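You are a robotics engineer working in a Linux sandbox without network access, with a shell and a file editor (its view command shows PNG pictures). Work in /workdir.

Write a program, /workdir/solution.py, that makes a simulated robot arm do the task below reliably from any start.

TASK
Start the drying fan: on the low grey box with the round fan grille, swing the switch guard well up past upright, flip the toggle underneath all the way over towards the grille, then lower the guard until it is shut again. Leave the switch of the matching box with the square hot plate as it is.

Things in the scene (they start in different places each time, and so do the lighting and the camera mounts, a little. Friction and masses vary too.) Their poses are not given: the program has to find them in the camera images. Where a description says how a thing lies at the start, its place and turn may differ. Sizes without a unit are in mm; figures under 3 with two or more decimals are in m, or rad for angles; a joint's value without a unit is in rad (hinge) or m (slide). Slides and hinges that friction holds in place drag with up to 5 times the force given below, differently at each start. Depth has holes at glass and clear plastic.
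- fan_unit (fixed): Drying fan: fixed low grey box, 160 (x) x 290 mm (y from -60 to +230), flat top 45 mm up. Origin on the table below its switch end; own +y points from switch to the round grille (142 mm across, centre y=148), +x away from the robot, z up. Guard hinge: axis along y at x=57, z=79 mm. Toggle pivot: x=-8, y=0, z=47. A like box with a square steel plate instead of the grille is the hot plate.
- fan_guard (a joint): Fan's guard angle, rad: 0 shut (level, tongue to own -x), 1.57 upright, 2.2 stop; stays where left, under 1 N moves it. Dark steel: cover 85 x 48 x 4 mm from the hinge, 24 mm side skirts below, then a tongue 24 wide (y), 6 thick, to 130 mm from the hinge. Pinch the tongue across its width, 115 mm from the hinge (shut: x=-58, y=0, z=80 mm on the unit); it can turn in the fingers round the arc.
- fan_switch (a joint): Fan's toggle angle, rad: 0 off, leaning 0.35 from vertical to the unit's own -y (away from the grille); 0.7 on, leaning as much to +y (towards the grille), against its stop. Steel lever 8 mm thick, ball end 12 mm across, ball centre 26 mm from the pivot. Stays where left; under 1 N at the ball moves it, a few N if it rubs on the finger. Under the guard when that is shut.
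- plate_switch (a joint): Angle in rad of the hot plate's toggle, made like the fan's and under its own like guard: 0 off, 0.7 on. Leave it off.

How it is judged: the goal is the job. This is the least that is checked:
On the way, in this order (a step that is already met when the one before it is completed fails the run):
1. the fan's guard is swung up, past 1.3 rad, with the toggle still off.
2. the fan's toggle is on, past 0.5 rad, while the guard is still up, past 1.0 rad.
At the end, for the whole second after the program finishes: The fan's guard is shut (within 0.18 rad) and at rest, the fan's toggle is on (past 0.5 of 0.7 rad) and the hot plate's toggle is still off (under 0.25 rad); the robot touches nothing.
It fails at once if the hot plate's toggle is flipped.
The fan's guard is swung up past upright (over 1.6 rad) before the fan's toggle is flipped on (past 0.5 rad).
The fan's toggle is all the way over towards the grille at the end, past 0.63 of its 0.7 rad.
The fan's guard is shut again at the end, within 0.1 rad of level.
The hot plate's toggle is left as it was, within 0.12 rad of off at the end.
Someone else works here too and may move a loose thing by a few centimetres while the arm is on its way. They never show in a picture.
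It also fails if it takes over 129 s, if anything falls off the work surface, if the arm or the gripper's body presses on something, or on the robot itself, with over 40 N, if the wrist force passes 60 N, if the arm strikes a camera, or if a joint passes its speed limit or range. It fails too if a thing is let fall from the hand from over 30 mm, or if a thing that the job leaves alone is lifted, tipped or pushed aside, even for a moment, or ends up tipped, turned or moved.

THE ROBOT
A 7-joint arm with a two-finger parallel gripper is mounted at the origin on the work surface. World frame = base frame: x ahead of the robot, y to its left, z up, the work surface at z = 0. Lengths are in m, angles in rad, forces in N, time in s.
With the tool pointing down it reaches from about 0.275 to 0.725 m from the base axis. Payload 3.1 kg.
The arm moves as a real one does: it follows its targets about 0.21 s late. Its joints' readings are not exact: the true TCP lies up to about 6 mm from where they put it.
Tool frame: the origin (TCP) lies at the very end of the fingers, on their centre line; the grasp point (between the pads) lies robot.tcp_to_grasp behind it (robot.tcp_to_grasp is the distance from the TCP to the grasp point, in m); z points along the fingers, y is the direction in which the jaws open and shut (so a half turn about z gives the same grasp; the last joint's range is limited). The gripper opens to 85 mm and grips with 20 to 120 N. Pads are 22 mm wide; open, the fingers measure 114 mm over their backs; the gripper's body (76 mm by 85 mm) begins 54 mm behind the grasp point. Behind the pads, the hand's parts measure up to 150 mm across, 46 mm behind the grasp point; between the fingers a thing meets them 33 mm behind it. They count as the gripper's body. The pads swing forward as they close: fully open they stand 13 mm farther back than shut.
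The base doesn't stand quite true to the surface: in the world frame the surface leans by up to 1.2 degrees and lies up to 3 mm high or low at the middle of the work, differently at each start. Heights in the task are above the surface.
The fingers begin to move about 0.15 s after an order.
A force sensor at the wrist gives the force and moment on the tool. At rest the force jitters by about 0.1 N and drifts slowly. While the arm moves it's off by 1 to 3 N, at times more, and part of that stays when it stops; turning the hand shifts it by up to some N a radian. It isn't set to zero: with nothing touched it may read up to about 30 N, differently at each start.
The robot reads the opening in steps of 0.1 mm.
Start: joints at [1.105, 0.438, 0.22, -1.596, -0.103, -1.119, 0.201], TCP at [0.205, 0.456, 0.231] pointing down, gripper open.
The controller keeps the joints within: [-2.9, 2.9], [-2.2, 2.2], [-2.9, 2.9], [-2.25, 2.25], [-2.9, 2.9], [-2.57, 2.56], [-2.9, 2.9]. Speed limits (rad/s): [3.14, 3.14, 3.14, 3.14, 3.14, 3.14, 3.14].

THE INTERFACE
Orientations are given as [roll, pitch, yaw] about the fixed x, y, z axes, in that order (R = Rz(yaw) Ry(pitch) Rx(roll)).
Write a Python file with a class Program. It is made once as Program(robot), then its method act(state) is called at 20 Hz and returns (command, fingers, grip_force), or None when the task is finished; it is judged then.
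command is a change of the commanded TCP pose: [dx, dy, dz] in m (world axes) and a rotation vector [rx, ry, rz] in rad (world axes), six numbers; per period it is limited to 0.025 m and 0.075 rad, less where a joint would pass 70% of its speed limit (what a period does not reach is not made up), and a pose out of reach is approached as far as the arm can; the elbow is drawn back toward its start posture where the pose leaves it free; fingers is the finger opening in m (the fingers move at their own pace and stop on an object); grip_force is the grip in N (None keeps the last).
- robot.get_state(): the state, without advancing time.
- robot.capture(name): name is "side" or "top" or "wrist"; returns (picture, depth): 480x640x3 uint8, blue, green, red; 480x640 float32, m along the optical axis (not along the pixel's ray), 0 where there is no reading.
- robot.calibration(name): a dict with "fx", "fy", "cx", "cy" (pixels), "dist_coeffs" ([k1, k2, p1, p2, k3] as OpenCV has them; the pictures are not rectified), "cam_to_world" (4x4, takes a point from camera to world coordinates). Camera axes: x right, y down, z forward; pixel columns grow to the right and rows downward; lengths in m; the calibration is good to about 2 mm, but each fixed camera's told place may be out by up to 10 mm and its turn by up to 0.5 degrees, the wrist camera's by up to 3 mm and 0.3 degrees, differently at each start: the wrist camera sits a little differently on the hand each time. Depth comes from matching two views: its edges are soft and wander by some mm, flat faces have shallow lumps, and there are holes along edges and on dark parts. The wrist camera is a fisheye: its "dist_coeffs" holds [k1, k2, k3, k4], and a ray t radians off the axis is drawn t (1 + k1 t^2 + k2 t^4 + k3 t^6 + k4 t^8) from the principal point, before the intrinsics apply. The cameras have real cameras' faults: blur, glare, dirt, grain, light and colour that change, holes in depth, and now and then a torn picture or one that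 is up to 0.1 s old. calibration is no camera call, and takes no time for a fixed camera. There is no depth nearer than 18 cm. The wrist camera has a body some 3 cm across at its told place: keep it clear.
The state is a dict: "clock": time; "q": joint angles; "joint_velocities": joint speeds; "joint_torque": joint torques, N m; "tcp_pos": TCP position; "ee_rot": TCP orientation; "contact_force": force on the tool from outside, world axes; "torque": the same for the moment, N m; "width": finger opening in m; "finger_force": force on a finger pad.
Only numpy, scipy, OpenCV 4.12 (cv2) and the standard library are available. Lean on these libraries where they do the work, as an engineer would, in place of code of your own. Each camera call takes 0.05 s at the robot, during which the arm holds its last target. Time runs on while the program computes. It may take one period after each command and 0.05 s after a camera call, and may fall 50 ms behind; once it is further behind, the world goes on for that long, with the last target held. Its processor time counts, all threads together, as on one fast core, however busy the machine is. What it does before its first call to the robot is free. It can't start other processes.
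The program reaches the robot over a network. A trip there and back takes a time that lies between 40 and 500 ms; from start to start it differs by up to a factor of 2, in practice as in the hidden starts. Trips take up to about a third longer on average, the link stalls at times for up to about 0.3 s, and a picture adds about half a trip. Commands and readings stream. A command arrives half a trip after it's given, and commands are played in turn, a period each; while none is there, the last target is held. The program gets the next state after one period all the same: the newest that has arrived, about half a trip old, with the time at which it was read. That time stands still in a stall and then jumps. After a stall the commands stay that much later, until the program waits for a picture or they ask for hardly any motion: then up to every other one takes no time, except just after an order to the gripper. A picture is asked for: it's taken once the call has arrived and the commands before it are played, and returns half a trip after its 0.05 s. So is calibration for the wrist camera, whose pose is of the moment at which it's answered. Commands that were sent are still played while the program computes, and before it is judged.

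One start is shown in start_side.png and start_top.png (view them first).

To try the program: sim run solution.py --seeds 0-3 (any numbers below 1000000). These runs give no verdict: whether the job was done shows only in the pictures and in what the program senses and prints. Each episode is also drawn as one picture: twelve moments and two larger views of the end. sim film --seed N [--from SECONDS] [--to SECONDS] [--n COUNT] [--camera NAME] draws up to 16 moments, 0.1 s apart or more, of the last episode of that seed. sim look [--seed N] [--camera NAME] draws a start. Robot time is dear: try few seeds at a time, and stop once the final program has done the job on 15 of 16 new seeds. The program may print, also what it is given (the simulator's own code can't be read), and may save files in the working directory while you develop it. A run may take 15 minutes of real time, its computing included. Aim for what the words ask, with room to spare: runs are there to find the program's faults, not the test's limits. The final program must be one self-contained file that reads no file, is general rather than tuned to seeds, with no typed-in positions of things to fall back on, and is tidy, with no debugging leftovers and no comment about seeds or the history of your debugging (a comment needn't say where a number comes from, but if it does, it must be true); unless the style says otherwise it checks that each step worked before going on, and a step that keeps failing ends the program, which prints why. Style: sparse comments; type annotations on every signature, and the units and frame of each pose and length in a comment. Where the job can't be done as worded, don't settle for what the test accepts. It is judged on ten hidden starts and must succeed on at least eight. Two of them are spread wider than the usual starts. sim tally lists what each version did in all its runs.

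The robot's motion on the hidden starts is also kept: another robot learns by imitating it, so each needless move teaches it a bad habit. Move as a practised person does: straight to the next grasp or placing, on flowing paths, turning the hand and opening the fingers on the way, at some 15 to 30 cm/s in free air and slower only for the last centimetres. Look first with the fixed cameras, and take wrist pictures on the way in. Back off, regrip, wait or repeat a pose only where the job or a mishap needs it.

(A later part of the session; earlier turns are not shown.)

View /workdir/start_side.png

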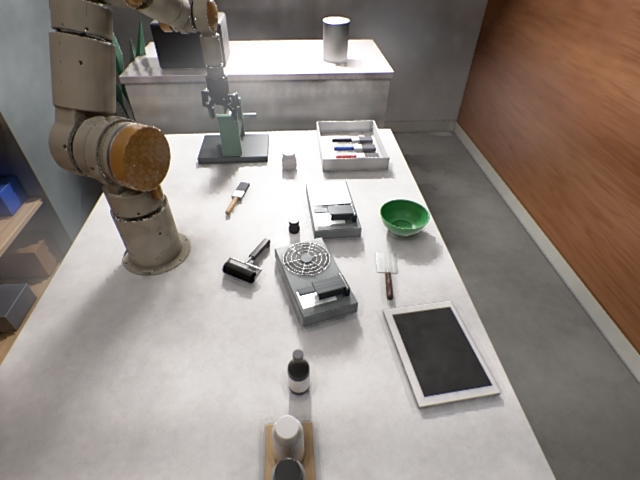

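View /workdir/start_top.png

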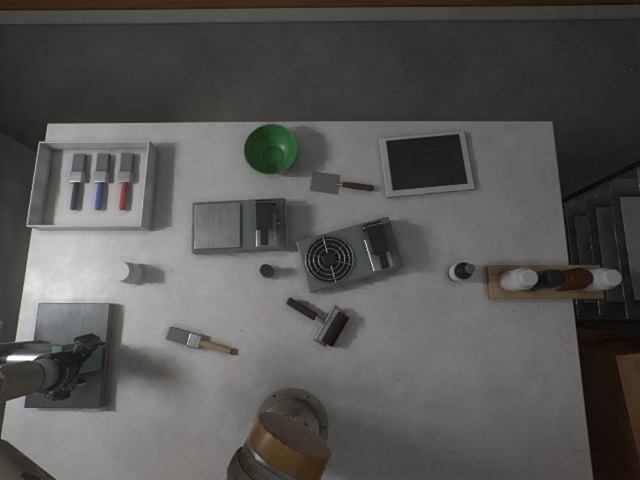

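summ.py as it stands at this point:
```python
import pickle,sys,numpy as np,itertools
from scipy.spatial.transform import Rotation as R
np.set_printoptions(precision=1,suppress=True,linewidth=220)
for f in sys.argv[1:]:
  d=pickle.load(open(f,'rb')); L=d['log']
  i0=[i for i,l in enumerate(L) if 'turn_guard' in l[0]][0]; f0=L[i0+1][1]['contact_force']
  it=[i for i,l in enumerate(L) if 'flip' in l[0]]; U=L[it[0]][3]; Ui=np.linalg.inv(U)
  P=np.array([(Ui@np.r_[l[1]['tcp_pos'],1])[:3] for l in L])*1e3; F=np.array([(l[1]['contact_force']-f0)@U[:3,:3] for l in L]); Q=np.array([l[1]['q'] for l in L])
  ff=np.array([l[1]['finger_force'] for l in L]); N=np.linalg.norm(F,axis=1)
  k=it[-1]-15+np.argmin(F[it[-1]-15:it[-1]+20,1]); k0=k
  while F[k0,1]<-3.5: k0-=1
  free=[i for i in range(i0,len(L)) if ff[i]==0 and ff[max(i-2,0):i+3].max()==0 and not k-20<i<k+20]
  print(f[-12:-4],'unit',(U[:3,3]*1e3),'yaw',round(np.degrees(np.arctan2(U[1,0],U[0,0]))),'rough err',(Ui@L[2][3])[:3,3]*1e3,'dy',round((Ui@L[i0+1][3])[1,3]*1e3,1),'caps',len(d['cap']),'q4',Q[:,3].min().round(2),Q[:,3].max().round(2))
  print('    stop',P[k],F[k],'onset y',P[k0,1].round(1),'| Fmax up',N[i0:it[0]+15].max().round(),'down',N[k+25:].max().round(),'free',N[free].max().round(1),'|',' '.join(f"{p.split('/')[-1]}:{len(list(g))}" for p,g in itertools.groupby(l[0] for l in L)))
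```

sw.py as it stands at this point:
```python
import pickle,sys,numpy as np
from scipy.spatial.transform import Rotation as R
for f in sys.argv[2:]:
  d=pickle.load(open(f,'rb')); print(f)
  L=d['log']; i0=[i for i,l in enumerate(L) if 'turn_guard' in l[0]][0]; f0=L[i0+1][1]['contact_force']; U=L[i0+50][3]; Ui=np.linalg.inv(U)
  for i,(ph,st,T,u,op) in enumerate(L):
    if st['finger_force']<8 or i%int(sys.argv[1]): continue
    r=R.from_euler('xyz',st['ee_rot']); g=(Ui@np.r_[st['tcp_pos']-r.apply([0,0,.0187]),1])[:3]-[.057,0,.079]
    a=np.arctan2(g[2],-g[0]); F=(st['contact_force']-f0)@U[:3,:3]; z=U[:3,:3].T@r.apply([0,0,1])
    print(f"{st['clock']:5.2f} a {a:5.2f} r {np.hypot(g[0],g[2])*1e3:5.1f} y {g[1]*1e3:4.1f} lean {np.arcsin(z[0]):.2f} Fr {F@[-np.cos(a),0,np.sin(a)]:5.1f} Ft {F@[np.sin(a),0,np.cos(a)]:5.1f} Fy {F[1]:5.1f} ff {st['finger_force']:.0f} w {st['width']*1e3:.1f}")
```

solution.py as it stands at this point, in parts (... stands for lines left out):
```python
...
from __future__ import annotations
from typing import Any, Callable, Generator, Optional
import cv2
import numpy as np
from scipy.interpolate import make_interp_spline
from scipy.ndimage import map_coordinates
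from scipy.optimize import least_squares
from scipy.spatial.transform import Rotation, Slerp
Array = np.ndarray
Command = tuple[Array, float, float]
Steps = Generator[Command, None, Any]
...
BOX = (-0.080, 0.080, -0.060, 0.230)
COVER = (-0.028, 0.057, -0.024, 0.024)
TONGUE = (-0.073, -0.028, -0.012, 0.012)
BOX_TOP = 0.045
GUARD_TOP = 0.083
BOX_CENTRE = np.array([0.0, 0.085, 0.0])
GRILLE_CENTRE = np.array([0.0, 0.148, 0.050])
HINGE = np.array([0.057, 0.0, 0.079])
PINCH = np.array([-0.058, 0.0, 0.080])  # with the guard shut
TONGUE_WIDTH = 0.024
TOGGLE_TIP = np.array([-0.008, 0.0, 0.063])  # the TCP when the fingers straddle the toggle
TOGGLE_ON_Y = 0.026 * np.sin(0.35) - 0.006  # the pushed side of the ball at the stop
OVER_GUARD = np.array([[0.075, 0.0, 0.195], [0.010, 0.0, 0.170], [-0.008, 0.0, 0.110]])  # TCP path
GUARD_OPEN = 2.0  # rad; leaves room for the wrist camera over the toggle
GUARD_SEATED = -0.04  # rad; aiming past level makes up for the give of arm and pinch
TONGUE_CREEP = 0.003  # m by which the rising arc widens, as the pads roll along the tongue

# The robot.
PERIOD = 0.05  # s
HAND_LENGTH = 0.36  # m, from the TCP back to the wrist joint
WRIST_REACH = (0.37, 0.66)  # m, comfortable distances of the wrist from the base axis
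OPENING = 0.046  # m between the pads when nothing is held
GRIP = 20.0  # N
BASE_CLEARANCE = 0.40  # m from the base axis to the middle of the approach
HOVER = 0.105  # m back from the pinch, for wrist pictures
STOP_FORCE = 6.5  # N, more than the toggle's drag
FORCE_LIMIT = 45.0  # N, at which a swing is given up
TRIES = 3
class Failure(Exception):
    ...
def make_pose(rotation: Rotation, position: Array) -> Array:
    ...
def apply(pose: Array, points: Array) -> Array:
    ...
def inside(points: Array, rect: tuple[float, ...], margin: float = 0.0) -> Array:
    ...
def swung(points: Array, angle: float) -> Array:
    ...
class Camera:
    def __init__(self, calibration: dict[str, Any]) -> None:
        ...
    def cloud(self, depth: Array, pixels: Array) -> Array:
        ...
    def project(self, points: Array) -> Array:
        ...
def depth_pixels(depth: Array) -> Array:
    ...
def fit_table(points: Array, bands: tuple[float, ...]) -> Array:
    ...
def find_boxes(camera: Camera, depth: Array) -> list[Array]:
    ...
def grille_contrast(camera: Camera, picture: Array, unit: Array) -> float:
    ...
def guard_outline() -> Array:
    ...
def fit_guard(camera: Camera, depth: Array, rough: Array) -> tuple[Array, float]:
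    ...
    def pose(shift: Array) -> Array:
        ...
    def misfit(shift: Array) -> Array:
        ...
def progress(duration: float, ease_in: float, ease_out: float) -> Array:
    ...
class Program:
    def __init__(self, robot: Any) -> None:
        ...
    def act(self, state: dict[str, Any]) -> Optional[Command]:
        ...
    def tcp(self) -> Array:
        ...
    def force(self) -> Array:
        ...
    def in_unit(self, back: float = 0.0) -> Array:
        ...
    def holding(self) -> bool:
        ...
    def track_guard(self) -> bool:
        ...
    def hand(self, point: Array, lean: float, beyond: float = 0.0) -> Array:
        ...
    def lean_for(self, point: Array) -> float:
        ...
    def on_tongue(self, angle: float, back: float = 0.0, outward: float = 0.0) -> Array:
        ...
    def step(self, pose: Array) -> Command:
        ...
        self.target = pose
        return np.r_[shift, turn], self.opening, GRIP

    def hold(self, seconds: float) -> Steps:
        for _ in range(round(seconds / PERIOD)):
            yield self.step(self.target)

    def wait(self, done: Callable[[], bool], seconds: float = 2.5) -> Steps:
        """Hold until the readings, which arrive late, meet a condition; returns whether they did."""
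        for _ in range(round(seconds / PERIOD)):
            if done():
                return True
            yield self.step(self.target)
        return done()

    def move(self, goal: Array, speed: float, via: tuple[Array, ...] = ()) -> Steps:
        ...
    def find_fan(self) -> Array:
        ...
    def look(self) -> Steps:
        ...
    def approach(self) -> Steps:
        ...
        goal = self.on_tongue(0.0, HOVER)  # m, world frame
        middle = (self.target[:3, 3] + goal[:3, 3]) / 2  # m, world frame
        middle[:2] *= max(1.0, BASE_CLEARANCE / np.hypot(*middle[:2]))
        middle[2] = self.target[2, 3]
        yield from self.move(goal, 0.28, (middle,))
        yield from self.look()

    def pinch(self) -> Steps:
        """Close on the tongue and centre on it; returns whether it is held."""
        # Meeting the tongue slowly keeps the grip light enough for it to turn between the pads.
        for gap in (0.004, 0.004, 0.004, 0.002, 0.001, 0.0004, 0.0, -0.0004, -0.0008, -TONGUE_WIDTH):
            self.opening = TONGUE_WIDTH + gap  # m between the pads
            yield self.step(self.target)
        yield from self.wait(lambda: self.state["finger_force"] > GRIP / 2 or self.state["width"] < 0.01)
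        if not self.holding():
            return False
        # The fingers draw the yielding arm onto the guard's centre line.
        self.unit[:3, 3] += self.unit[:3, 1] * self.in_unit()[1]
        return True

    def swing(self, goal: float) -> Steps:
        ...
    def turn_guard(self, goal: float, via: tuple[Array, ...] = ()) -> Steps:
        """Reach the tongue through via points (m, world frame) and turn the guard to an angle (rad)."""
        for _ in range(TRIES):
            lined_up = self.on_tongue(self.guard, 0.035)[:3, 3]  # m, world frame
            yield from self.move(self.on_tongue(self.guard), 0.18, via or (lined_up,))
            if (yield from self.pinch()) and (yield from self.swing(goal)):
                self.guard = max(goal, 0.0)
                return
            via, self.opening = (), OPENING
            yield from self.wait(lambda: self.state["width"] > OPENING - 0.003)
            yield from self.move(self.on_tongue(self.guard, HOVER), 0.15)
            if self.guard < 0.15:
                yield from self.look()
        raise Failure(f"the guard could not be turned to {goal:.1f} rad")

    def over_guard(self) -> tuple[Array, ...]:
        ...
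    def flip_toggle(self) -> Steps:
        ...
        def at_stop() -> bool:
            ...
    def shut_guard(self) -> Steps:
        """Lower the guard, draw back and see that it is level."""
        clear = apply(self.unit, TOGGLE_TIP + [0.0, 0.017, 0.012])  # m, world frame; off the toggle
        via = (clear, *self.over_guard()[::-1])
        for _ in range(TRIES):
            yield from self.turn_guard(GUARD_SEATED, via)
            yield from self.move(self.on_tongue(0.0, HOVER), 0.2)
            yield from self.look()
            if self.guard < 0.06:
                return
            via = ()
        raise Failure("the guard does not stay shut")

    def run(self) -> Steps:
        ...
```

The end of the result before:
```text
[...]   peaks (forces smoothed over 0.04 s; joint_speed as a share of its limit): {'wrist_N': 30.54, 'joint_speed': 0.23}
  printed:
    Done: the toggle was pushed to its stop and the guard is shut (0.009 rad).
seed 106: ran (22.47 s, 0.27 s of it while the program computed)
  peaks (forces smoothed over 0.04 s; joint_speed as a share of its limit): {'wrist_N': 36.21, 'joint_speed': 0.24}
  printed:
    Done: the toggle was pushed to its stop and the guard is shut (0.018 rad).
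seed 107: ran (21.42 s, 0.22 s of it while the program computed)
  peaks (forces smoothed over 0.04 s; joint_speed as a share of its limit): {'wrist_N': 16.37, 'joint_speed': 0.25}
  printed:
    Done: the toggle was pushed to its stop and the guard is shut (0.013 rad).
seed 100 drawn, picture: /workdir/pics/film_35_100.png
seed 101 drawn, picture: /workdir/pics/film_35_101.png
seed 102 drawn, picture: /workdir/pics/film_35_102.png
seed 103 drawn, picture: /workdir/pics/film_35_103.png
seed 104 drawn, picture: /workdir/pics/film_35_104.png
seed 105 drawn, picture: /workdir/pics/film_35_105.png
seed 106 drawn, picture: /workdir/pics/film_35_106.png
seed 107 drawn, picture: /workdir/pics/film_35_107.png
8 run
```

```bash
cd /workdir; cat solution.py wrap.py > dbg.py; sim run dbg.py --seeds 102,106 | grep -v drawn; F=$(ls data/r_* | tail -2); python3 summ.py $F; python3 sw.py 2 $F
```

```text
seed 102: ran (22.17 s, 0.25 s of it while the program computed)
  peaks (forces smoothed over 0.04 s; joint_speed as a share of its limit): {'wrist_N': 40.15, 'joint_speed': 0.24}
  printed:
    Done: the toggle was pushed to its stop and the guard is shut (-0.003 rad).
    /workdir/data/r_1799217970.603.pkl
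seed 106: ran (22.5 s, 0.25 s of it while the program computed)
  peaks (forces smoothed over 0.04 s; joint_speed as a share of its limit): {'wrist_N': 36.79, 'joint_speed': 0.24}
  printed:
    Done: the toggle was pushed to its stop and the guard is shut (0.013 rad).
    /workdir/data/r_1799217970.070.pkl
2 run
7970.070 unit [622.2  83.8   0.7] yaw -18 rough err [ 6.8 -4.2  6. ] dy -1.8 caps 3 q4 -1.71 -1.03
    stop [-7.8 26.7 63.4] [ 2.7 -8.   0.9] onset y 26.3 | Fmax up 37.0 down 12.0 free 2.8 | move:47 hold:7 move:23 pinch:10 wait:12 swing:42 hold:3 swing:6 move:56 wait:14 move:37 pinch:10 wait:11 swing:43 hold:3 swing:6 move:21 hold:7 :1
7970.603 unit [ 537.7 -154.9   -9.7] yaw 31 rough err [12.7 -6.3 12.6] dy 1.4 caps 3 q4 -1.89 -1.32
    stop [-7.5 25.5 65.3] [ -1.5 -12.1  -5.9] onset y 20.7 | Fmax up 20.0 down 41.0 free 2.3 | move:62 hold:7 move:23 pinch:10 wait:10 swing:42 hold:3 swing:6 move:56 wait:7 move:36 pinch:10 wait:10 swing:43 hold:3 swing:6 move:21 hold:7 :1
data/r_1799217970.070.pkl
 7.12 a  0.02 r 115.0 y -0.1 lean 0.17 Fr   3.2 Ft   7.6 Fy   6.5 ff 10 w 23.9
 7.22 a  0.02 r 115.0 y -0.1 lean 0.17 Fr   5.9 Ft  14.1 Fy   6.5 ff 20 w 23.6
 7.33 a  0.01 r 115.0 y -0.1 lean 0.17 Fr   7.6 Ft  18.9 Fy   6.7 ff 20 w 23.6
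 7.42 a  0.01 r 115.0 y -0.1 lean 0.17 Fr   9.1 Ft  23.1 Fy   6.9 ff 21 w 23.6
 7.51 a  0.01 r 114.9 y -0.1 lean 0.17 Fr  10.3 Ft  26.9 Fy   6.8 ff 21 w 23.6
 7.62 a  0.01 r 114.9 y -0.1 lean 0.17 Fr  12.1 Ft  32.3 Fy   7.1 ff 22 w 23.6
 7.72 a  0.01 r 114.9 y -0.1 lean 0.17 Fr  12.6 Ft  34.1 Fy   7.1 ff 22 w 23.6
 7.82 a  0.01 r 114.9 y -0.1 lean 0.17 Fr  12.1 Ft  32.5 Fy   6.2 ff 22 w 23.6
 7.92 a  0.01 r 114.9 y  0.1 lean 0.17 Fr  11.9 Ft  30.0 Fy   3.5 ff 22 w 23.6
 8.01 a  0.02 r 115.0 y  0.2 lean 0.17 Fr   6.1 Ft  12.0 Fy   1.4 ff 19 w 23.6
 8.12 a  0.05 r 115.2 y  0.1 lean 0.17 Fr  -6.5 Ft  -3.1 Fy   4.7 ff 20 w 23.6
 8.22 a  0.13 r 115.5 y -0.0 lean 0.17 Fr  -8.8 Ft  -3.5 Fy   7.3 ff 20 w 23.6
 8.32 a  0.23 r 116.0 y  0.0 lean 0.17 Fr  -5.7 Ft  -2.9 Fy   6.1 ff 20 w 23.6
 8.43 a  0.35 r 116.4 y  0.0 lean 0.17 Fr  -3.1 Ft  -3.6 Fy   6.6 ff 21 w 23.6
 8.52 a  0.46 r 116.7 y  0.1 lean 0.17 Fr   0.1 Ft  -3.9 Fy   5.8 ff 21 w 23.6
 8.62 a  0.59 r 116.8 y  0.2 lean 0.17 Fr   5.0 Ft  -4.5 Fy   5.8 ff 22 w 23.6
 8.71 a  0.69 r 116.8 y  0.2 lean 0.17 Fr   9.7 Ft  -3.8 Fy   6.9 ff 22 w 23.6
 8.82 a  0.83 r 116.5 y  0.3 lean 0.17 Fr  15.0 Ft  -4.5 Fy   5.4 ff 24 w 23.6
 8.93 a  1.00 r 116.8 y  0.3 lean 0.18 Fr  -4.8 Ft  -4.0 Fy   3.8 ff 22 w 23.6
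 9.02 a  1.13 r 117.4 y  0.3 lean 0.18 Fr   0.4 Ft  -3.7 Fy   3.7 ff 22 w 23.6
 9.12 a  1.26 r 117.5 y  0.3 lean 0.18 Fr   6.4 Ft  -3.6 Fy   3.2 ff 23 w 23.6
 9.22 a  1.40 r 117.5 y  0.3 lean 0.18 Fr   7.4 Ft  -3.4 Fy   2.6 ff 24 w 23.6
 9.32 a  1.52 r 117.5 y  0.3 lean 0.19 Fr   7.6 Ft  -3.7 Fy   3.2 ff 24 w 23.6
 9.41 a  1.64 r 117.5 y  0.2 lean 0.19 Fr   8.0 Ft  -3.3 Fy   2.6 ff 25 w 23.6
 9.53 a  1.78 r 117.4 y  0.1 lean 0.19 Fr   8.2 Ft  -3.6 Fy   3.0 ff 25 w 23.6
 9.62 a  1.87 r 117.3 y  0.1 lean 0.19 Fr   7.6 Ft  -2.8 Fy   3.4 ff 25 w 23.6
 9.72 a  1.94 r 117.3 y -0.0 lean 0.19 Fr   7.4 Ft  -2.8 Fy   3.9 ff 25 w 23.6
 9.82 a  1.97 r 117.2 y -0.1 lean 0.19 Fr   7.1 Ft  -3.0 Fy   4.2 ff 25 w 23.6
 9.91 a  1.99 r 117.2 y -0.0 lean 0.19 Fr   6.5 Ft  -3.2 Fy   3.7 ff 25 w 23.6
10.01 a  2.00 r 117.2 y -0.0 lean 0.19 Fr   5.8 Ft  -3.2 Fy   3.3 ff 25 w 23.6
16.12 a  2.00 r 115.5 y  0.1 lean 0.19 Fr   0.4 Ft  -1.1 Fy   1.2 ff 11 w 23.9
16.23 a  2.00 r 115.5 y  0.1 lean 0.19 Fr   0.5 Ft  -2.1 Fy   1.1 ff 20 w 23.6
16.32 a  2.00 r 115.5 y  0.1 lean 0.19 Fr   0.2 Ft  -2.4 Fy   1.1 ff 20 w 23.6
16.41 a  2.00 r 115.5 y  0.1 lean 0.19 Fr  -0.2 Ft  -3.0 Fy   1.0 ff 20 w 23.6
16.52 a  2.00 r 115.5 y  0.1 lean 0.19 Fr  -1.2 Ft  -2.7 Fy   1.0 ff 20 w 23.6
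16.61 a  2.01 r 115.6 y  0.1 lean 0.19 Fr  -1.4 Ft  -3.2 Fy   1.0 ff 20 w 23.6
16.73 a  2.01 r 115.6 y  0.1 lean 0.19 Fr  -2.5 Ft  -2.9 Fy   0.9 ff 20 w 23.6
16.82 a  2.01 r 115.6 y  0.1 lean 0.19 Fr  -1.3 Ft  -3.4 Fy   0.5 ff 20 w 23.6
16.90 a  2.01 r 115.5 y  0.1 lean 0.19 Fr   4.9 Ft  -3.3 Fy   1.0 ff 20 w 23.6
17.02 a  2.00 r 115.4 y -0.0 lean 0.20 Fr   6.1 Ft   2.7 Fy   3.8 ff 20 w 23.6
17.12 a  1.94 r 115.2 y -0.3 lean 0.20 Fr   5.9 Ft   3.4 Fy   8.5 ff 20 w 23.6
17.23 a  1.85 r 114.8 y -0.2 lean 0.20 Fr   5.5 Ft   3.7 Fy   8.2 ff 21 w 23.6
17.32 a  1.74 r 114.4 y -0.1 lean 0.19 Fr   4.5 Ft   2.9 Fy   7.5 ff 21 w 23.6
17.43 a  1.61 r 113.9 y -0.0 lean 0.19 Fr   3.2 Ft   2.4 Fy   6.4 ff 21 w 23.6
17.52 a  1.50 r 113.6 y  0.0 lean 0.19 Fr   3.9 Ft   2.9 Fy   5.2 ff 21 w 23.6
17.62 a  1.37 r 113.2 y  0.1 lean 0.19 Fr   4.2 Ft   3.2 Fy   5.3 ff 22 w 23.6
17.73 a  1.23 r 112.7 y  0.2 lean 0.19 Fr   5.1 Ft   3.8 Fy   5.3 ff 22 w 23.6
17.81 a  1.12 r 112.3 y  0.2 lean 0.19 Fr   7.0 Ft   3.2 Fy   4.6 ff 22 w 23.6
17.92 a  0.98 r 111.8 y  0.2 lean 0.19 Fr   7.3 Ft   3.3 Fy   4.2 ff 22 w 23.6
18.02 a  0.85 r 111.4 y  0.3 lean 0.18 Fr   7.3 Ft   2.9 Fy   3.8 ff 23 w 23.6
18.12 a  0.72 r 111.3 y  0.3 lean 0.18 Fr  -2.3 Ft   2.2 Fy   2.3 ff 22 w 23.6
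18.22 a  0.63 r 111.3 y  0.3 lean 0.19 Fr   1.7 Ft   3.8 Fy   2.0 ff 22 w 23.6
18.32 a  0.48 r 111.3 y  0.4 lean 0.18 Fr   4.4 Ft   2.3 Fy   0.9 ff 21 w 23.6
18.43 a  0.34 r 111.4 y  0.4 lean 0.18 Fr   4.4 Ft   1.3 Fy   0.7 ff 21 w 23.6
18.52 a  0.22 r 111.5 y  0.4 lean 0.18 Fr   2.8 Ft   1.5 Fy  -0.9 ff 20 w 23.6
18.62 a  0.12 r 111.7 y  0.3 lean 0.17 Fr   1.4 Ft   1.7 Fy  -0.4 ff 20 w 23.6
18.73 a  0.05 r 112.0 y  0.3 lean 0.17 Fr  -2.7 Ft   1.2 Fy   1.0 ff 20 w 23.6
18.82 a  0.01 r 112.2 y  0.3 lean 0.17 Fr  -5.6 Ft   1.4 Fy   0.3 ff 20 w 23.6
18.93 a -0.01 r 112.3 y  0.3 lean 0.18 Fr  -5.8 Ft   1.7 Fy  -0.1 ff 20 w 23.6
19.02 a -0.01 r 112.3 y  0.3 lean 0.18 Fr  -5.4 Ft   1.6 Fy  -0.1 ff 20 w 23.6
data/r_1799217970.603.pkl
 7.44 a  0.04 r 113.5 y  0.1 lean 0.17 Fr  -2.7 Ft   2.4 Fy  -1.7 ff 20 w 23.6
 7.54 a  0.04 r 113.5 y  0.1 lean 0.17 Fr  -3.9 Ft   2.6 Fy  -1.9 ff 20 w 23.6
 7.64 a  0.04 r 113.5 y  0.2 lean 0.17 Fr  -5.4 Ft   3.0 Fy  -2.3 ff 20 w 23.6
 7.73 a  0.03 r 113.5 y  0.2 lean 0.17 Fr  -5.5 Ft   3.3 Fy  -2.6 ff 20 w 23.6
 7.84 a  0.03 r 113.5 y  0.2 lean 0.17 Fr  -5.7 Ft   3.9 Fy  -2.9 ff 20 w 23.6
 7.94 a  0.03 r 113.6 y  0.2 lean 0.17 Fr  -5.9 Ft   4.1 Fy  -3.1 ff 20 w 23.6
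 8.04 a  0.03 r 113.5 y  0.1 lean 0.17 Fr  -5.5 Ft   7.0 Fy  -0.8 ff 20 w 23.6
 8.14 a  0.03 r 113.5 y -0.0 lean 0.17 Fr  -5.1 Ft   2.2 Fy   0.6 ff 20 w 23.6
 8.23 a  0.04 r 113.6 y  0.0 lean 0.17 Fr  -6.0 Ft  -2.0 Fy   0.2 ff 20 w 23.6
 8.34 a  0.10 r 113.8 y  0.3 lean 0.17 Fr  -9.8 Ft  -3.8 Fy  -4.9 ff 20 w 23.6
 8.44 a  0.18 r 114.3 y  0.4 lean 0.17 Fr  -9.8 Ft  -3.8 Fy  -5.5 ff 20 w 23.6
 8.54 a  0.29 r 115.0 y  0.3 lean 0.17 Fr -10.8 Ft  -4.4 Fy  -2.4 ff 20 w 23.6
 8.64 a  0.41 r 115.8 y  0.2 lean 0.17 Fr -12.7 Ft  -3.5 Fy   0.2 ff 21 w 23.6
 8.73 a  0.51 r 116.6 y  0.2 lean 0.17 Fr  -9.9 Ft  -3.5 Fy  -0.1 ff 21 w 23.6
 8.84 a  0.64 r 117.3 y  0.2 lean 0.17 Fr  -6.7 Ft  -4.4 Fy   0.7 ff 21 w 23.6
 8.94 a  0.75 r 117.8 y  0.1 lean 0.16 Fr  -0.8 Ft  -4.7 Fy   2.0 ff 22 w 23.6
 9.04 a  0.87 r 118.1 y  0.0 lean 0.16 Fr   4.8 Ft  -4.9 Fy   3.5 ff 23 w 23.6
 9.14 a  0.99 r 118.1 y -0.2 lean 0.16 Fr   9.3 Ft  -5.8 Fy   5.8 ff 24 w 23.6
 9.23 a  1.13 r 118.3 y -0.3 lean 0.16 Fr   1.0 Ft  -5.9 Fy   6.5 ff 23 w 23.6
 9.34 a  1.27 r 118.4 y -0.5 lean 0.17 Fr   8.6 Ft  -5.0 Fy   9.6 ff 24 w 23.6
 9.44 a  1.40 r 118.1 y -0.7 lean 0.17 Fr  13.4 Ft  -5.1 Fy  11.7 ff 25 w 23.6
 9.54 a  1.53 r 117.6 y -0.8 lean 0.17 Fr  14.7 Ft  -5.8 Fy  11.7 ff 26 w 23.6
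 9.64 a  1.67 r 117.1 y -0.9 lean 0.17 Fr  14.5 Ft  -5.2 Fy  11.1 ff 26 w 23.6
 9.73 a  1.77 r 116.8 y -0.9 lean 0.17 Fr  12.2 Ft  -5.1 Fy   9.3 ff 26 w 23.6
 9.83 a  1.86 r 116.4 y -1.0 lean 0.17 Fr  10.6 Ft  -5.7 Fy   9.4 ff 27 w 23.6
 9.94 a  1.93 r 116.2 y -1.0 lean 0.17 Fr   8.6 Ft  -5.4 Fy   7.9 ff 26 w 23.6
10.04 a  1.96 r 116.1 y -1.1 lean 0.17 Fr   8.4 Ft  -5.4 Fy   8.2 ff 26 w 23.6
10.14 a  1.97 r 116.1 y -1.1 lean 0.17 Fr   7.4 Ft  -5.3 Fy   7.6 ff 26 w 23.6
10.22 a  1.97 r 116.1 y -1.0 lean 0.17 Fr   5.9 Ft  -5.7 Fy   6.2 ff 26 w 23.6
15.94 a  2.00 r 117.4 y -0.7 lean 0.17 Fr   1.0 Ft  -2.4 Fy   1.1 ff 20 w 23.7
16.04 a  2.01 r 117.4 y -0.7 lean 0.17 Fr   0.3 Ft  -2.2 Fy   0.2 ff 20 w 23.7
16.14 a  2.01 r 117.4 y -0.7 lean 0.17 Fr  -1.0 Ft  -2.9 Fy  -0.1 ff 20 w 23.7
16.23 a  2.01 r 117.4 y -0.6 lean 0.17 Fr  -2.0 Ft  -3.1 Fy  -0.4 ff 20 w 23.7
16.34 a  2.01 r 117.5 y -0.6 lean 0.17 Fr  -3.1 Ft  -3.6 Fy  -1.1 ff 20 w 23.7
16.43 a  2.01 r 117.5 y -0.5 lean 0.17 Fr  -4.3 Ft  -3.6 Fy  -1.9 ff 20 w 23.7
16.54 a  2.01 r 117.5 y -0.6 lean 0.17 Fr  -3.5 Ft  -3.8 Fy  -0.2 ff 20 w 23.7
16.64 a  2.01 r 117.5 y -0.8 lean 0.17 Fr  -0.9 Ft  -3.0 Fy   2.4 ff 20 w 23.7
16.74 a  2.01 r 117.3 y -0.9 lean 0.18 Fr  12.2 Ft   0.2 Fy   5.4 ff 21 w 23.7
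16.84 a  1.97 r 117.2 y -0.7 lean 0.18 Fr   5.8 Ft   4.6 Fy   1.0 ff 20 w 23.7
16.94 a  1.89 r 116.9 y -0.5 lean 0.18 Fr   4.5 Ft   5.2 Fy   0.4 ff 21 w 23.7
17.04 a  1.78 r 116.4 y -0.5 lean 0.18 Fr   5.2 Ft   5.5 Fy   3.6 ff 21 w 23.7
17.13 a  1.67 r 115.8 y -0.5 lean 0.18 Fr   7.3 Ft   5.0 Fy   3.9 ff 21 w 23.7
17.24 a  1.54 r 115.0 y -0.5 lean 0.18 Fr   8.5 Ft   5.3 Fy   6.3 ff 21 w 23.7
17.34 a  1.41 r 114.2 y -0.5 lean 0.18 Fr   9.9 Ft   4.9 Fy   7.1 ff 21 w 23.7
17.43 a  1.29 r 113.4 y -0.4 lean 0.18 Fr   8.8 Ft   4.4 Fy   7.9 ff 21 w 23.7
17.53 a  1.15 r 112.5 y -0.4 lean 0.18 Fr   7.0 Ft   4.4 Fy   8.8 ff 21 w 23.7
17.64 a  1.01 r 111.6 y -0.4 lean 0.18 Fr   5.4 Ft   4.9 Fy   8.6 ff 21 w 23.7
17.74 a  0.89 r 111.1 y -0.4 lean 0.18 Fr  -1.2 Ft   4.5 Fy   9.0 ff 20 w 23.7
17.84 a  0.78 r 110.9 y -0.5 lean 0.18 Fr  -2.5 Ft   5.4 Fy  11.0 ff 20 w 23.7
17.93 a  0.66 r 110.6 y -0.5 lean 0.18 Fr  -0.8 Ft   5.1 Fy  11.0 ff 20 w 23.7
18.04 a  0.51 r 110.2 y -0.6 lean 0.18 Fr   0.2 Ft   4.1 Fy  11.8 ff 19 w 23.7
18.13 a  0.39 r 109.8 y -0.6 lean 0.18 Fr   0.2 Ft   3.8 Fy  12.3 ff 19 w 23.6
18.23 a  0.26 r 109.4 y -0.6 lean 0.18 Fr   0.2 Ft   3.5 Fy  11.5 ff 19 w 23.6
18.32 a  0.17 r 109.1 y -0.5 lean 0.18 Fr   0.6 Ft   3.7 Fy   9.9 ff 19 w 23.6
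18.44 a  0.08 r 108.9 y -0.6 lean 0.18 Fr  -2.5 Ft   2.9 Fy   9.5 ff 19 w 23.6
18.53 a  0.03 r 108.9 y -0.7 lean 0.18 Fr  -3.4 Ft   3.6 Fy  10.2 ff 19 w 23.6
18.64 a  0.02 r 108.9 y -1.0 lean 0.18 Fr  -0.6 Ft  26.1 Fy  17.8 ff 22 w 23.6
18.73 a  0.02 r 108.9 y -1.1 lean 0.18 Fr  -1.5 Ft  32.0 Fy  21.3 ff 23 w 23.6
```

```bash
cd /workdir; python3 - <<'E'
s=open('solution.py').read()
def rep(a,b):
    global s
    assert s.count(a)==1,a
    s=s.replace(a,b)
rep('''    def pinch(self) -> Steps:
        """Close on the tongue and centre on it; returns whether it is held."""''','''    def pinch(self, goal: float) -> Steps:
        """Close on the tongue, ready to swing to a guard angle (rad); returns whether it is held."""''')
rep('''        yield from self.wait(lambda: self.state["finger_force"] > GRIP / 2 or self.state["width"] < 0.01)
        if not self.holding():
            return False
''','''        # Easing along until the grip is reported keeps the arm from bearing down on the guard's stop.
        angle = self.guard
        for _ in range(round(2.0 / PERIOD)):
            if self.state["finger_force"] > GRIP / 2 or self.state["width"] < TONGUE_WIDTH / 2:
                break
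            angle += float(np.clip(goal - angle, -0.13 * PERIOD, 0.13 * PERIOD))
            yield self.step(self.on_tongue(angle))
        if not self.holding():
            return False
        self.guard = angle
''')
rep("self.pinch())","self.pinch(goal))")
rep("GUARD_SEATED = -0.04 ","GUARD_SEATED = -0.027 ")
rep("if self.guard < 0.06:","if self.guard < 0.07:")
rep("seconds: float = 2.5","seconds: float = 2.0")
open('solution.py','w').write(s)
E
cat solution.py wrap.py > dbg.py; sim run dbg.py --seeds 102,106,7 | grep -v drawn; F=$(ls data/r_* | tail -3); python3 summ.py $F
```

```text
seed 102: ran (22.12 s, 0.31 s of it while the program computed)
  peaks (forces smoothed over 0.04 s; joint_speed as a share of its limit): {'wrist_N': 19.57, 'joint_speed': 0.24}
  printed:
    Done: the toggle was pushed to its stop and the guard is shut (-0.003 rad).
    /workdir/data/r_1799218070.172.pkl
seed 106: ran (22.42 s, 0.27 s of it while the program computed)
  peaks (forces smoothed over 0.04 s; joint_speed as a share of its limit): {'wrist_N': 20.81, 'joint_speed': 0.24}
  printed:
    Done: the toggle was pushed to its stop and the guard is shut (0.018 rad).
    /workdir/data/r_1799218069.821.pkl
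seed 7: ran (22.93 s, 0.21 s of it while the program computed)
  peaks (forces smoothed over 0.04 s; joint_speed as a share of its limit): {'wrist_N': 14.56, 'joint_speed': 0.23}
  printed:
    Done: the toggle was pushed to its stop and the guard is shut (0.038 rad).
    /workdir/data/r_1799218072.291.pkl
3 run
8069.821 unit [622.2  83.8   0.7] yaw -18 rough err [ 6.8 -4.2  6. ] dy -1.8 caps 3 q4 -1.71 -1.03
    stop [-7.8 26.7 63.4] [ 2.7 -8.1  0.8] onset y 26.4 | Fmax up 21.0 down 10.0 free 2.9 | move:47 hold:7 move:23 pinch:22 swing:41 hold:3 swing:6 move:56 wait:14 move:37 pinch:21 swing:42 hold:3 swing:6 move:21 hold:7 :1
8070.172 unit [ 537.7 -154.9   -9.7] yaw 31 rough err [12.7 -6.4 12.6] dy 1.3 caps 3 q4 -1.89 -1.32
    stop [-7.5 25.5 65.3] [ -1.5 -12.   -6.1] onset y 20.7 | Fmax up 18.0 down 20.0 free 2.4 | move:62 hold:7 move:23 pinch:20 swing:41 hold:3 swing:6 move:56 wait:7 move:36 pinch:20 swing:42 hold:3 swing:6 move:21 hold:7 :1
8072.291 unit [ 515.8 -216.1   -6.1] yaw -10 rough err [ 8.7 -9.7  3.9] dy -0.3 caps 3 q4 -1.91 -1.25
    stop [-8.2 26.  63.6] [  4.4 -13.9  -5.2] onset y 24.4 | Fmax up 12.0 down 13.0 free 2.4 | move:63 hold:7 move:22 pinch:22 swing:40 hold:3 swing:6 move:56 wait:12 move:36 pinch:22 swing:41 hold:3 swing:6 wait:2 move:21 hold:7 :1
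```

```bash
cd /workdir; sim run solution.py --seeds 200-215 | grep -v printed; sim tally
```

```text
seed 200: ran (22.66 s, 0.25 s of it while the program computed)
  peaks (forces smoothed over 0.04 s; joint_speed as a share of its limit): {'wrist_N': 15.99, 'joint_speed': 0.24}
    Done: the toggle was pushed to its stop and the guard is shut (0.000 rad).
seed 201: ran (22.15 s, 0.28 s of it while the program computed)
  peaks (forces smoothed over 0.04 s; joint_speed as a share of its limit): {'wrist_N': 15.41, 'joint_speed': 0.26}
    Done: the toggle was pushed to its stop and the guard is shut (0.036 rad).
seed 202: ran (20.2 s, 0.2 s of it while the program computed)
  peaks (forces smoothed over 0.04 s; joint_speed as a share of its limit): {'wrist_N': 27.6, 'joint_speed': 0.22}
    Done: the toggle was pushed to its stop and the guard is shut (0.026 rad).
seed 203: ran (23.39 s, 0.27 s of it while the program computed)
  peaks (forces smoothed over 0.04 s; joint_speed as a share of its limit): {'wrist_N': 14.04, 'joint_speed': 0.24}
    Done: the toggle was pushed to its stop and the guard is shut (0.036 rad).
seed 204: ran (21.95 s, 0.2 s of it while the program computed)
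  peaks (forces smoothed over 0.04 s; joint_speed as a share of its limit): {'wrist_N': 18.14, 'joint_speed': 0.24}
    Done: the toggle was pushed to its stop and the guard is shut (0.017 rad).
seed 205: ran (21.13 s, 0.12 s of it while the program computed)
  peaks (forces smoothed over 0.04 s; joint_speed as a share of its limit): {'wrist_N': 20.49, 'joint_speed': 0.26}
    Done: the toggle was pushed to its stop and the guard is shut (-0.003 rad).
seed 206: ran (22.1 s, 0.12 s of it while the program computed)
  peaks (forces smoothed over 0.04 s; joint_speed as a share of its limit): {'wrist_N': 16.44, 'joint_speed': 0.24}
    Done: the toggle was pushed to its stop and the guard is shut (0.003 rad).
seed 207: ran (22.62 s, 0.17 s of it while the program computed)
  peaks (forces smoothed over 0.04 s; joint_speed as a share of its limit): {'wrist_N': 16.63, 'joint_speed': 0.23}
    Done: the toggle was pushed to its stop and the guard is shut (-0.001 rad).
seed 208: ran (22.63 s, 0.23 s of it while the program computed)
  peaks (forces smoothed over 0.04 s; joint_speed as a share of its limit): {'wrist_N': 19.5, 'joint_speed': 0.25}
    Done: the toggle was pushed to its stop and the guard is shut (-0.003 rad).
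seed 209: ran (20.84 s, 0.21 s of it while the program computed)
  peaks (forces smoothed over 0.04 s; joint_speed as a share of its limit): {'wrist_N': 15.76, 'joint_speed': 0.18}
    Done: the toggle was pushed to its stop and the guard is shut (-0.001 rad).
seed 210: ran (21.07 s, 0.25 s of it while the program computed)
  peaks (forces smoothed over 0.04 s; joint_speed as a share of its limit): {'wrist_N': 24.65, 'joint_speed': 0.2}
    Done: the toggle was pushed to its stop and the guard is shut (0.012 rad).
seed 211: ran (21.5 s, 0.2 s of it while the program computed)
  peaks (forces smoothed over 0.04 s; joint_speed as a share of its limit): {'wrist_N': 15.65, 'joint_speed': 0.23}
    Done: the toggle was pushed to its stop and the guard is shut (-0.001 rad).
seed 212: ran (20.11 s, 0.23 s of it while the program computed)
  peaks (forces smoothed over 0.04 s; joint_speed as a share of its limit): {'wrist_N': 16.27, 'joint_speed': 0.2}
    Done: the toggle was pushed to its stop and the guard is shut (0.032 rad).
seed 213: ran (19.87 s, 0.25 s of it while the program computed)
  peaks (forces smoothed over 0.04 s; joint_speed as a share of its limit): {'wrist_N': 16.4, 'joint_speed': 0.22}
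    Done: the toggle was pushed to its stop and the guard is shut (0.032 rad).
seed 214: ran (23.34 s, 0.24 s of it while the program computed)
  peaks (forces smoothed over 0.04 s; joint_speed as a share of its limit): {'wrist_N': 17.96, 'joint_speed': 0.24}
    Done: the toggle was pushed to its stop and the guard is shut (0.017 rad).
seed 215: ran (21.52 s, 0.27 s of it while the program computed)
  peaks (forces smoothed over 0.04 s; joint_speed as a share of its limit): {'wrist_N': 15.14, 'joint_speed': 0.23}
    Done: the toggle was pushed to its stop and the guard is shut (0.010 rad).
seed 200 drawn, picture: /workdir/pics/film_56_200.png
seed 201 drawn, picture: /workdir/pics/film_56_201.png
seed 202 drawn, picture: /workdir/pics/film_56_202.png
seed 203 drawn, picture: /workdir/pics/film_56_203.png
seed 204 drawn, picture: /workdir/pics/film_56_204.png
seed 205 drawn, picture: /workdir/pics/film_56_205.png
seed 206 drawn, picture: /workdir/pics/film_56_206.png
seed 207 drawn, picture: /workdir/pics/film_56_207.png
seed 208 drawn, picture: /workdir/pics/film_56_208.png
seed 209 drawn, picture: /workdir/pics/film_56_209.png
seed 210 drawn, picture: /workdir/pics/film_56_210.png
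seed 211 drawn, picture: /workdir/pics/film_56_211.png
seed 212 drawn, picture: /workdir/pics/film_56_212.png
seed 213 drawn, picture: /workdir/pics/film_56_213.png
seed 214 drawn, picture: /workdir/pics/film_56_214.png
seed 215 drawn, picture: /workdir/pics/film_56_215.png
16 run
version 1, probe0.py: 6 runs, on seeds 0-5; peak wrist force 0 N, highest fall 0 mm, largest shift of a thing to be left alone 0 mm
version 2, probe1.py: 4 runs, on seeds 0-3; peak wrist force 1 N, highest fall 0 mm, largest shift of a thing to be left alone 0 mm
version 3, dbg.py: 2 runs, on seeds 0-1; peak wrist force 31 N, highest fall 0 mm, largest shift of a thing to be left alone 0 mm
version 4, dbg.py: 4 runs, on seeds 2-5; peak wrist force 41 N, highest fall 0 mm, largest shift of a thing to be left alone 0 mm
version 5, dbg.py: 1 runs, on seeds 5; peak wrist force 10 N, highest fall 0 mm, largest shift of a thing to be left alone 0 mm
version 6, dbg.py: 2 runs, on seeds 3,5; peak wrist force 27 N, highest fall 0 mm, largest shift of a thing to be left alone 0 mm
version 7, dbg.py: 8 runs, on seeds 6-13; peak wrist force 23 N, highest fall 0 mm, largest shift of a thing to be left alone 0 mm
version 8, solution.py: 8 runs, on seeds 100-107; peak wrist force 45 N, highest fall 0 mm, largest shift of a thing to be left alone 0 mm
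version 9, dbg.py: 2 runs, on seeds 102,106; peak wrist force 40 N, highest fall 0 mm, largest shift of a thing to be left alone 0 mm
version 10, dbg.py: 3 runs, on seeds 7,102,106; peak wrist force 21 N, highest fall 0 mm, largest shift of a thing to be left alone 0 mm
version 11, solution.py as it stands: 16 runs, on seeds 200-215; peak wrist force 28 N, highest fall 0 mm, largest shift of a thing to be left alone 0 mm
```

```bash
cd /workdir; python3 - <<'E'
import subprocess,cv2,numpy as np
T=[22.66,22.15,20.2,23.39,21.95,21.13,22.1,22.62,22.63,20.84,21.07,21.5,20.11,19.87,23.34,21.52]
rows=[]
for s,t in zip(range(200,216),T):
    o=subprocess.run(f'sim film --seed {s} --from {t-8.2:.1f} --to {t-7.0:.1f} --n 4 --camera wrist',shell=True,capture_output=True,text=True).stdout
    im=cv2.imread(o.split()[-1]); rows.append(cv2.resize(im,(960,int(im.shape[0]*960/im.shape[1]))))
cv2.imwrite('m.png',np.hstack([np.vstack(rows[:8]),np.vstack(rows[8:])])); print(rows[0].shape)
E
```

View /workdir/m.png

View /workdir/pics/film_56_202.png

```text
(720, 960, 3)
```

```text
read_image /workdir/m.png failed: ret.returncode=1, ret.stderr=b'convert: the picture is 1920x5760 pixels; each side may be at most 4096\n'
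```

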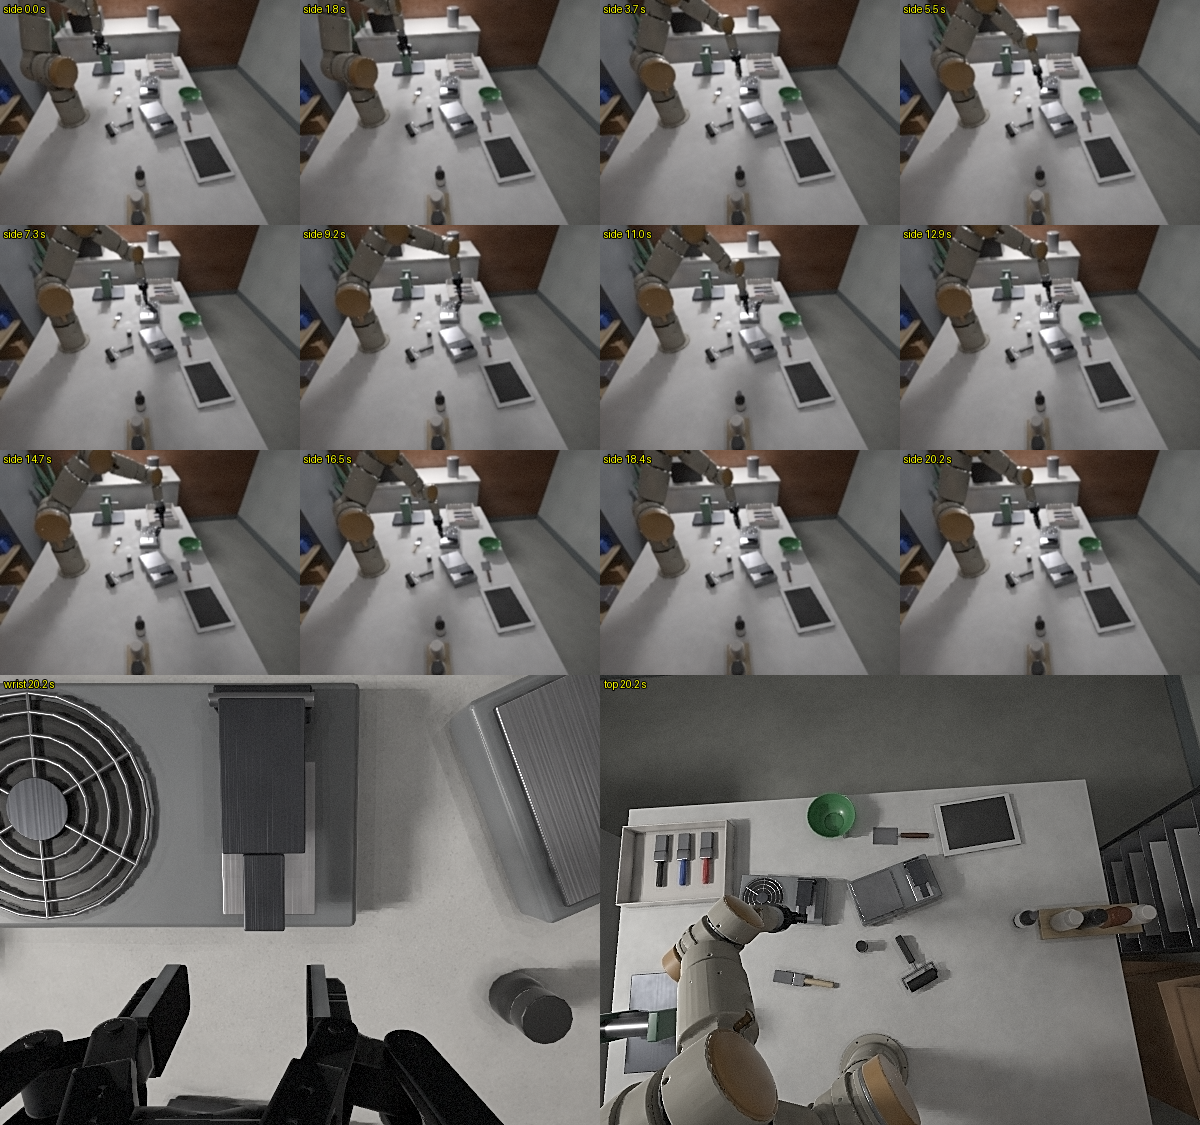

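```bash
cd /workdir; python3 - <<'E'
import cv2,numpy as np
m=cv2.imread('m.png'); rows=[]
for c in range(2):
  for r in range(8):
    t=m[r*720:(r+1)*720,c*960:(c+1)*960]
    rows.append(np.hstack([t[y+90:y+310,x+70:x+310] for y in (0,360) for x in (0,480)]))
cv2.imwrite('m2.png',np.hstack([np.vstack(rows[:8]),np.vstack(rows[8:])]))
E
```

View /workdir/m2.png

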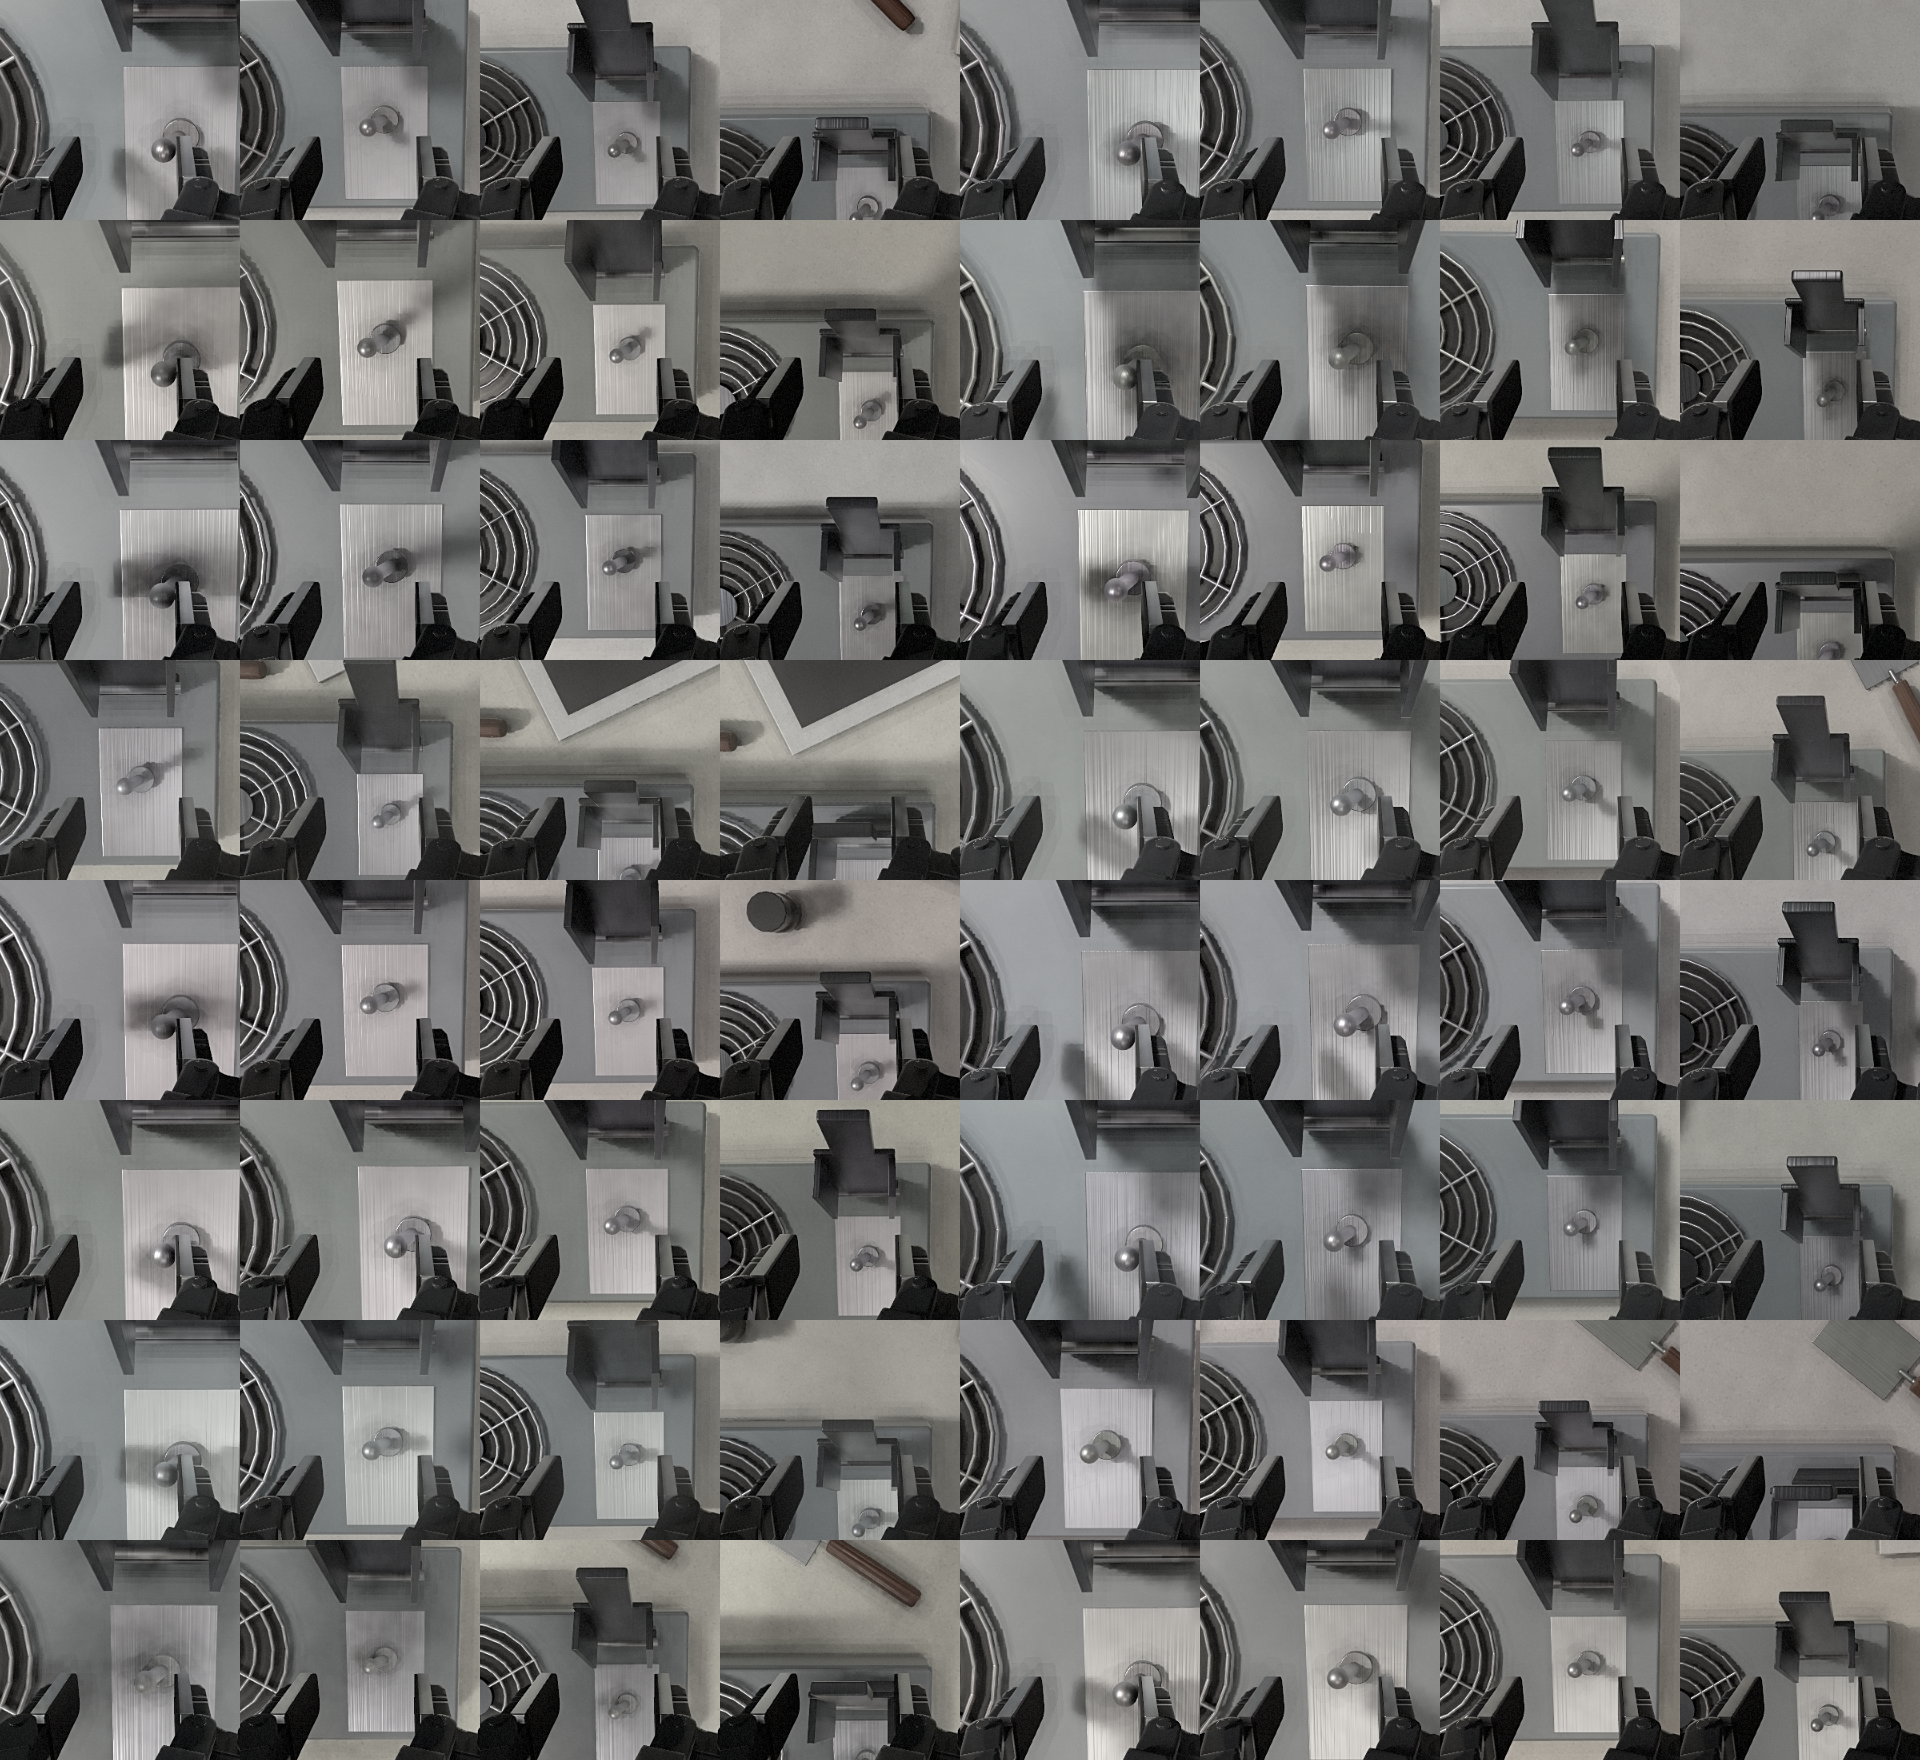

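```bash
cd /workdir; rm -rf data __pycache__ probe?.py t?.py vis.py viz.py wrap.py dbg.py show.py sw.py summ.py end.py m.png m2.png; ls; grep -nE "seed|phase|open\(|print" solution.py; sim tally | tail -1
```

```text
pics
solution.py
start_side.png
start_top.png
245:            print(f"Stopped: {failure}")
468:        print(f"Done: the toggle was pushed to its stop and the guard is shut ({self.guard:.3f} rad).")
version 11, solution.py as it stands: 16 runs, on seeds 200-215; peak wrist force 28 N, highest fall 0 mm, largest shift of a thing to be left alone 0 mm
```

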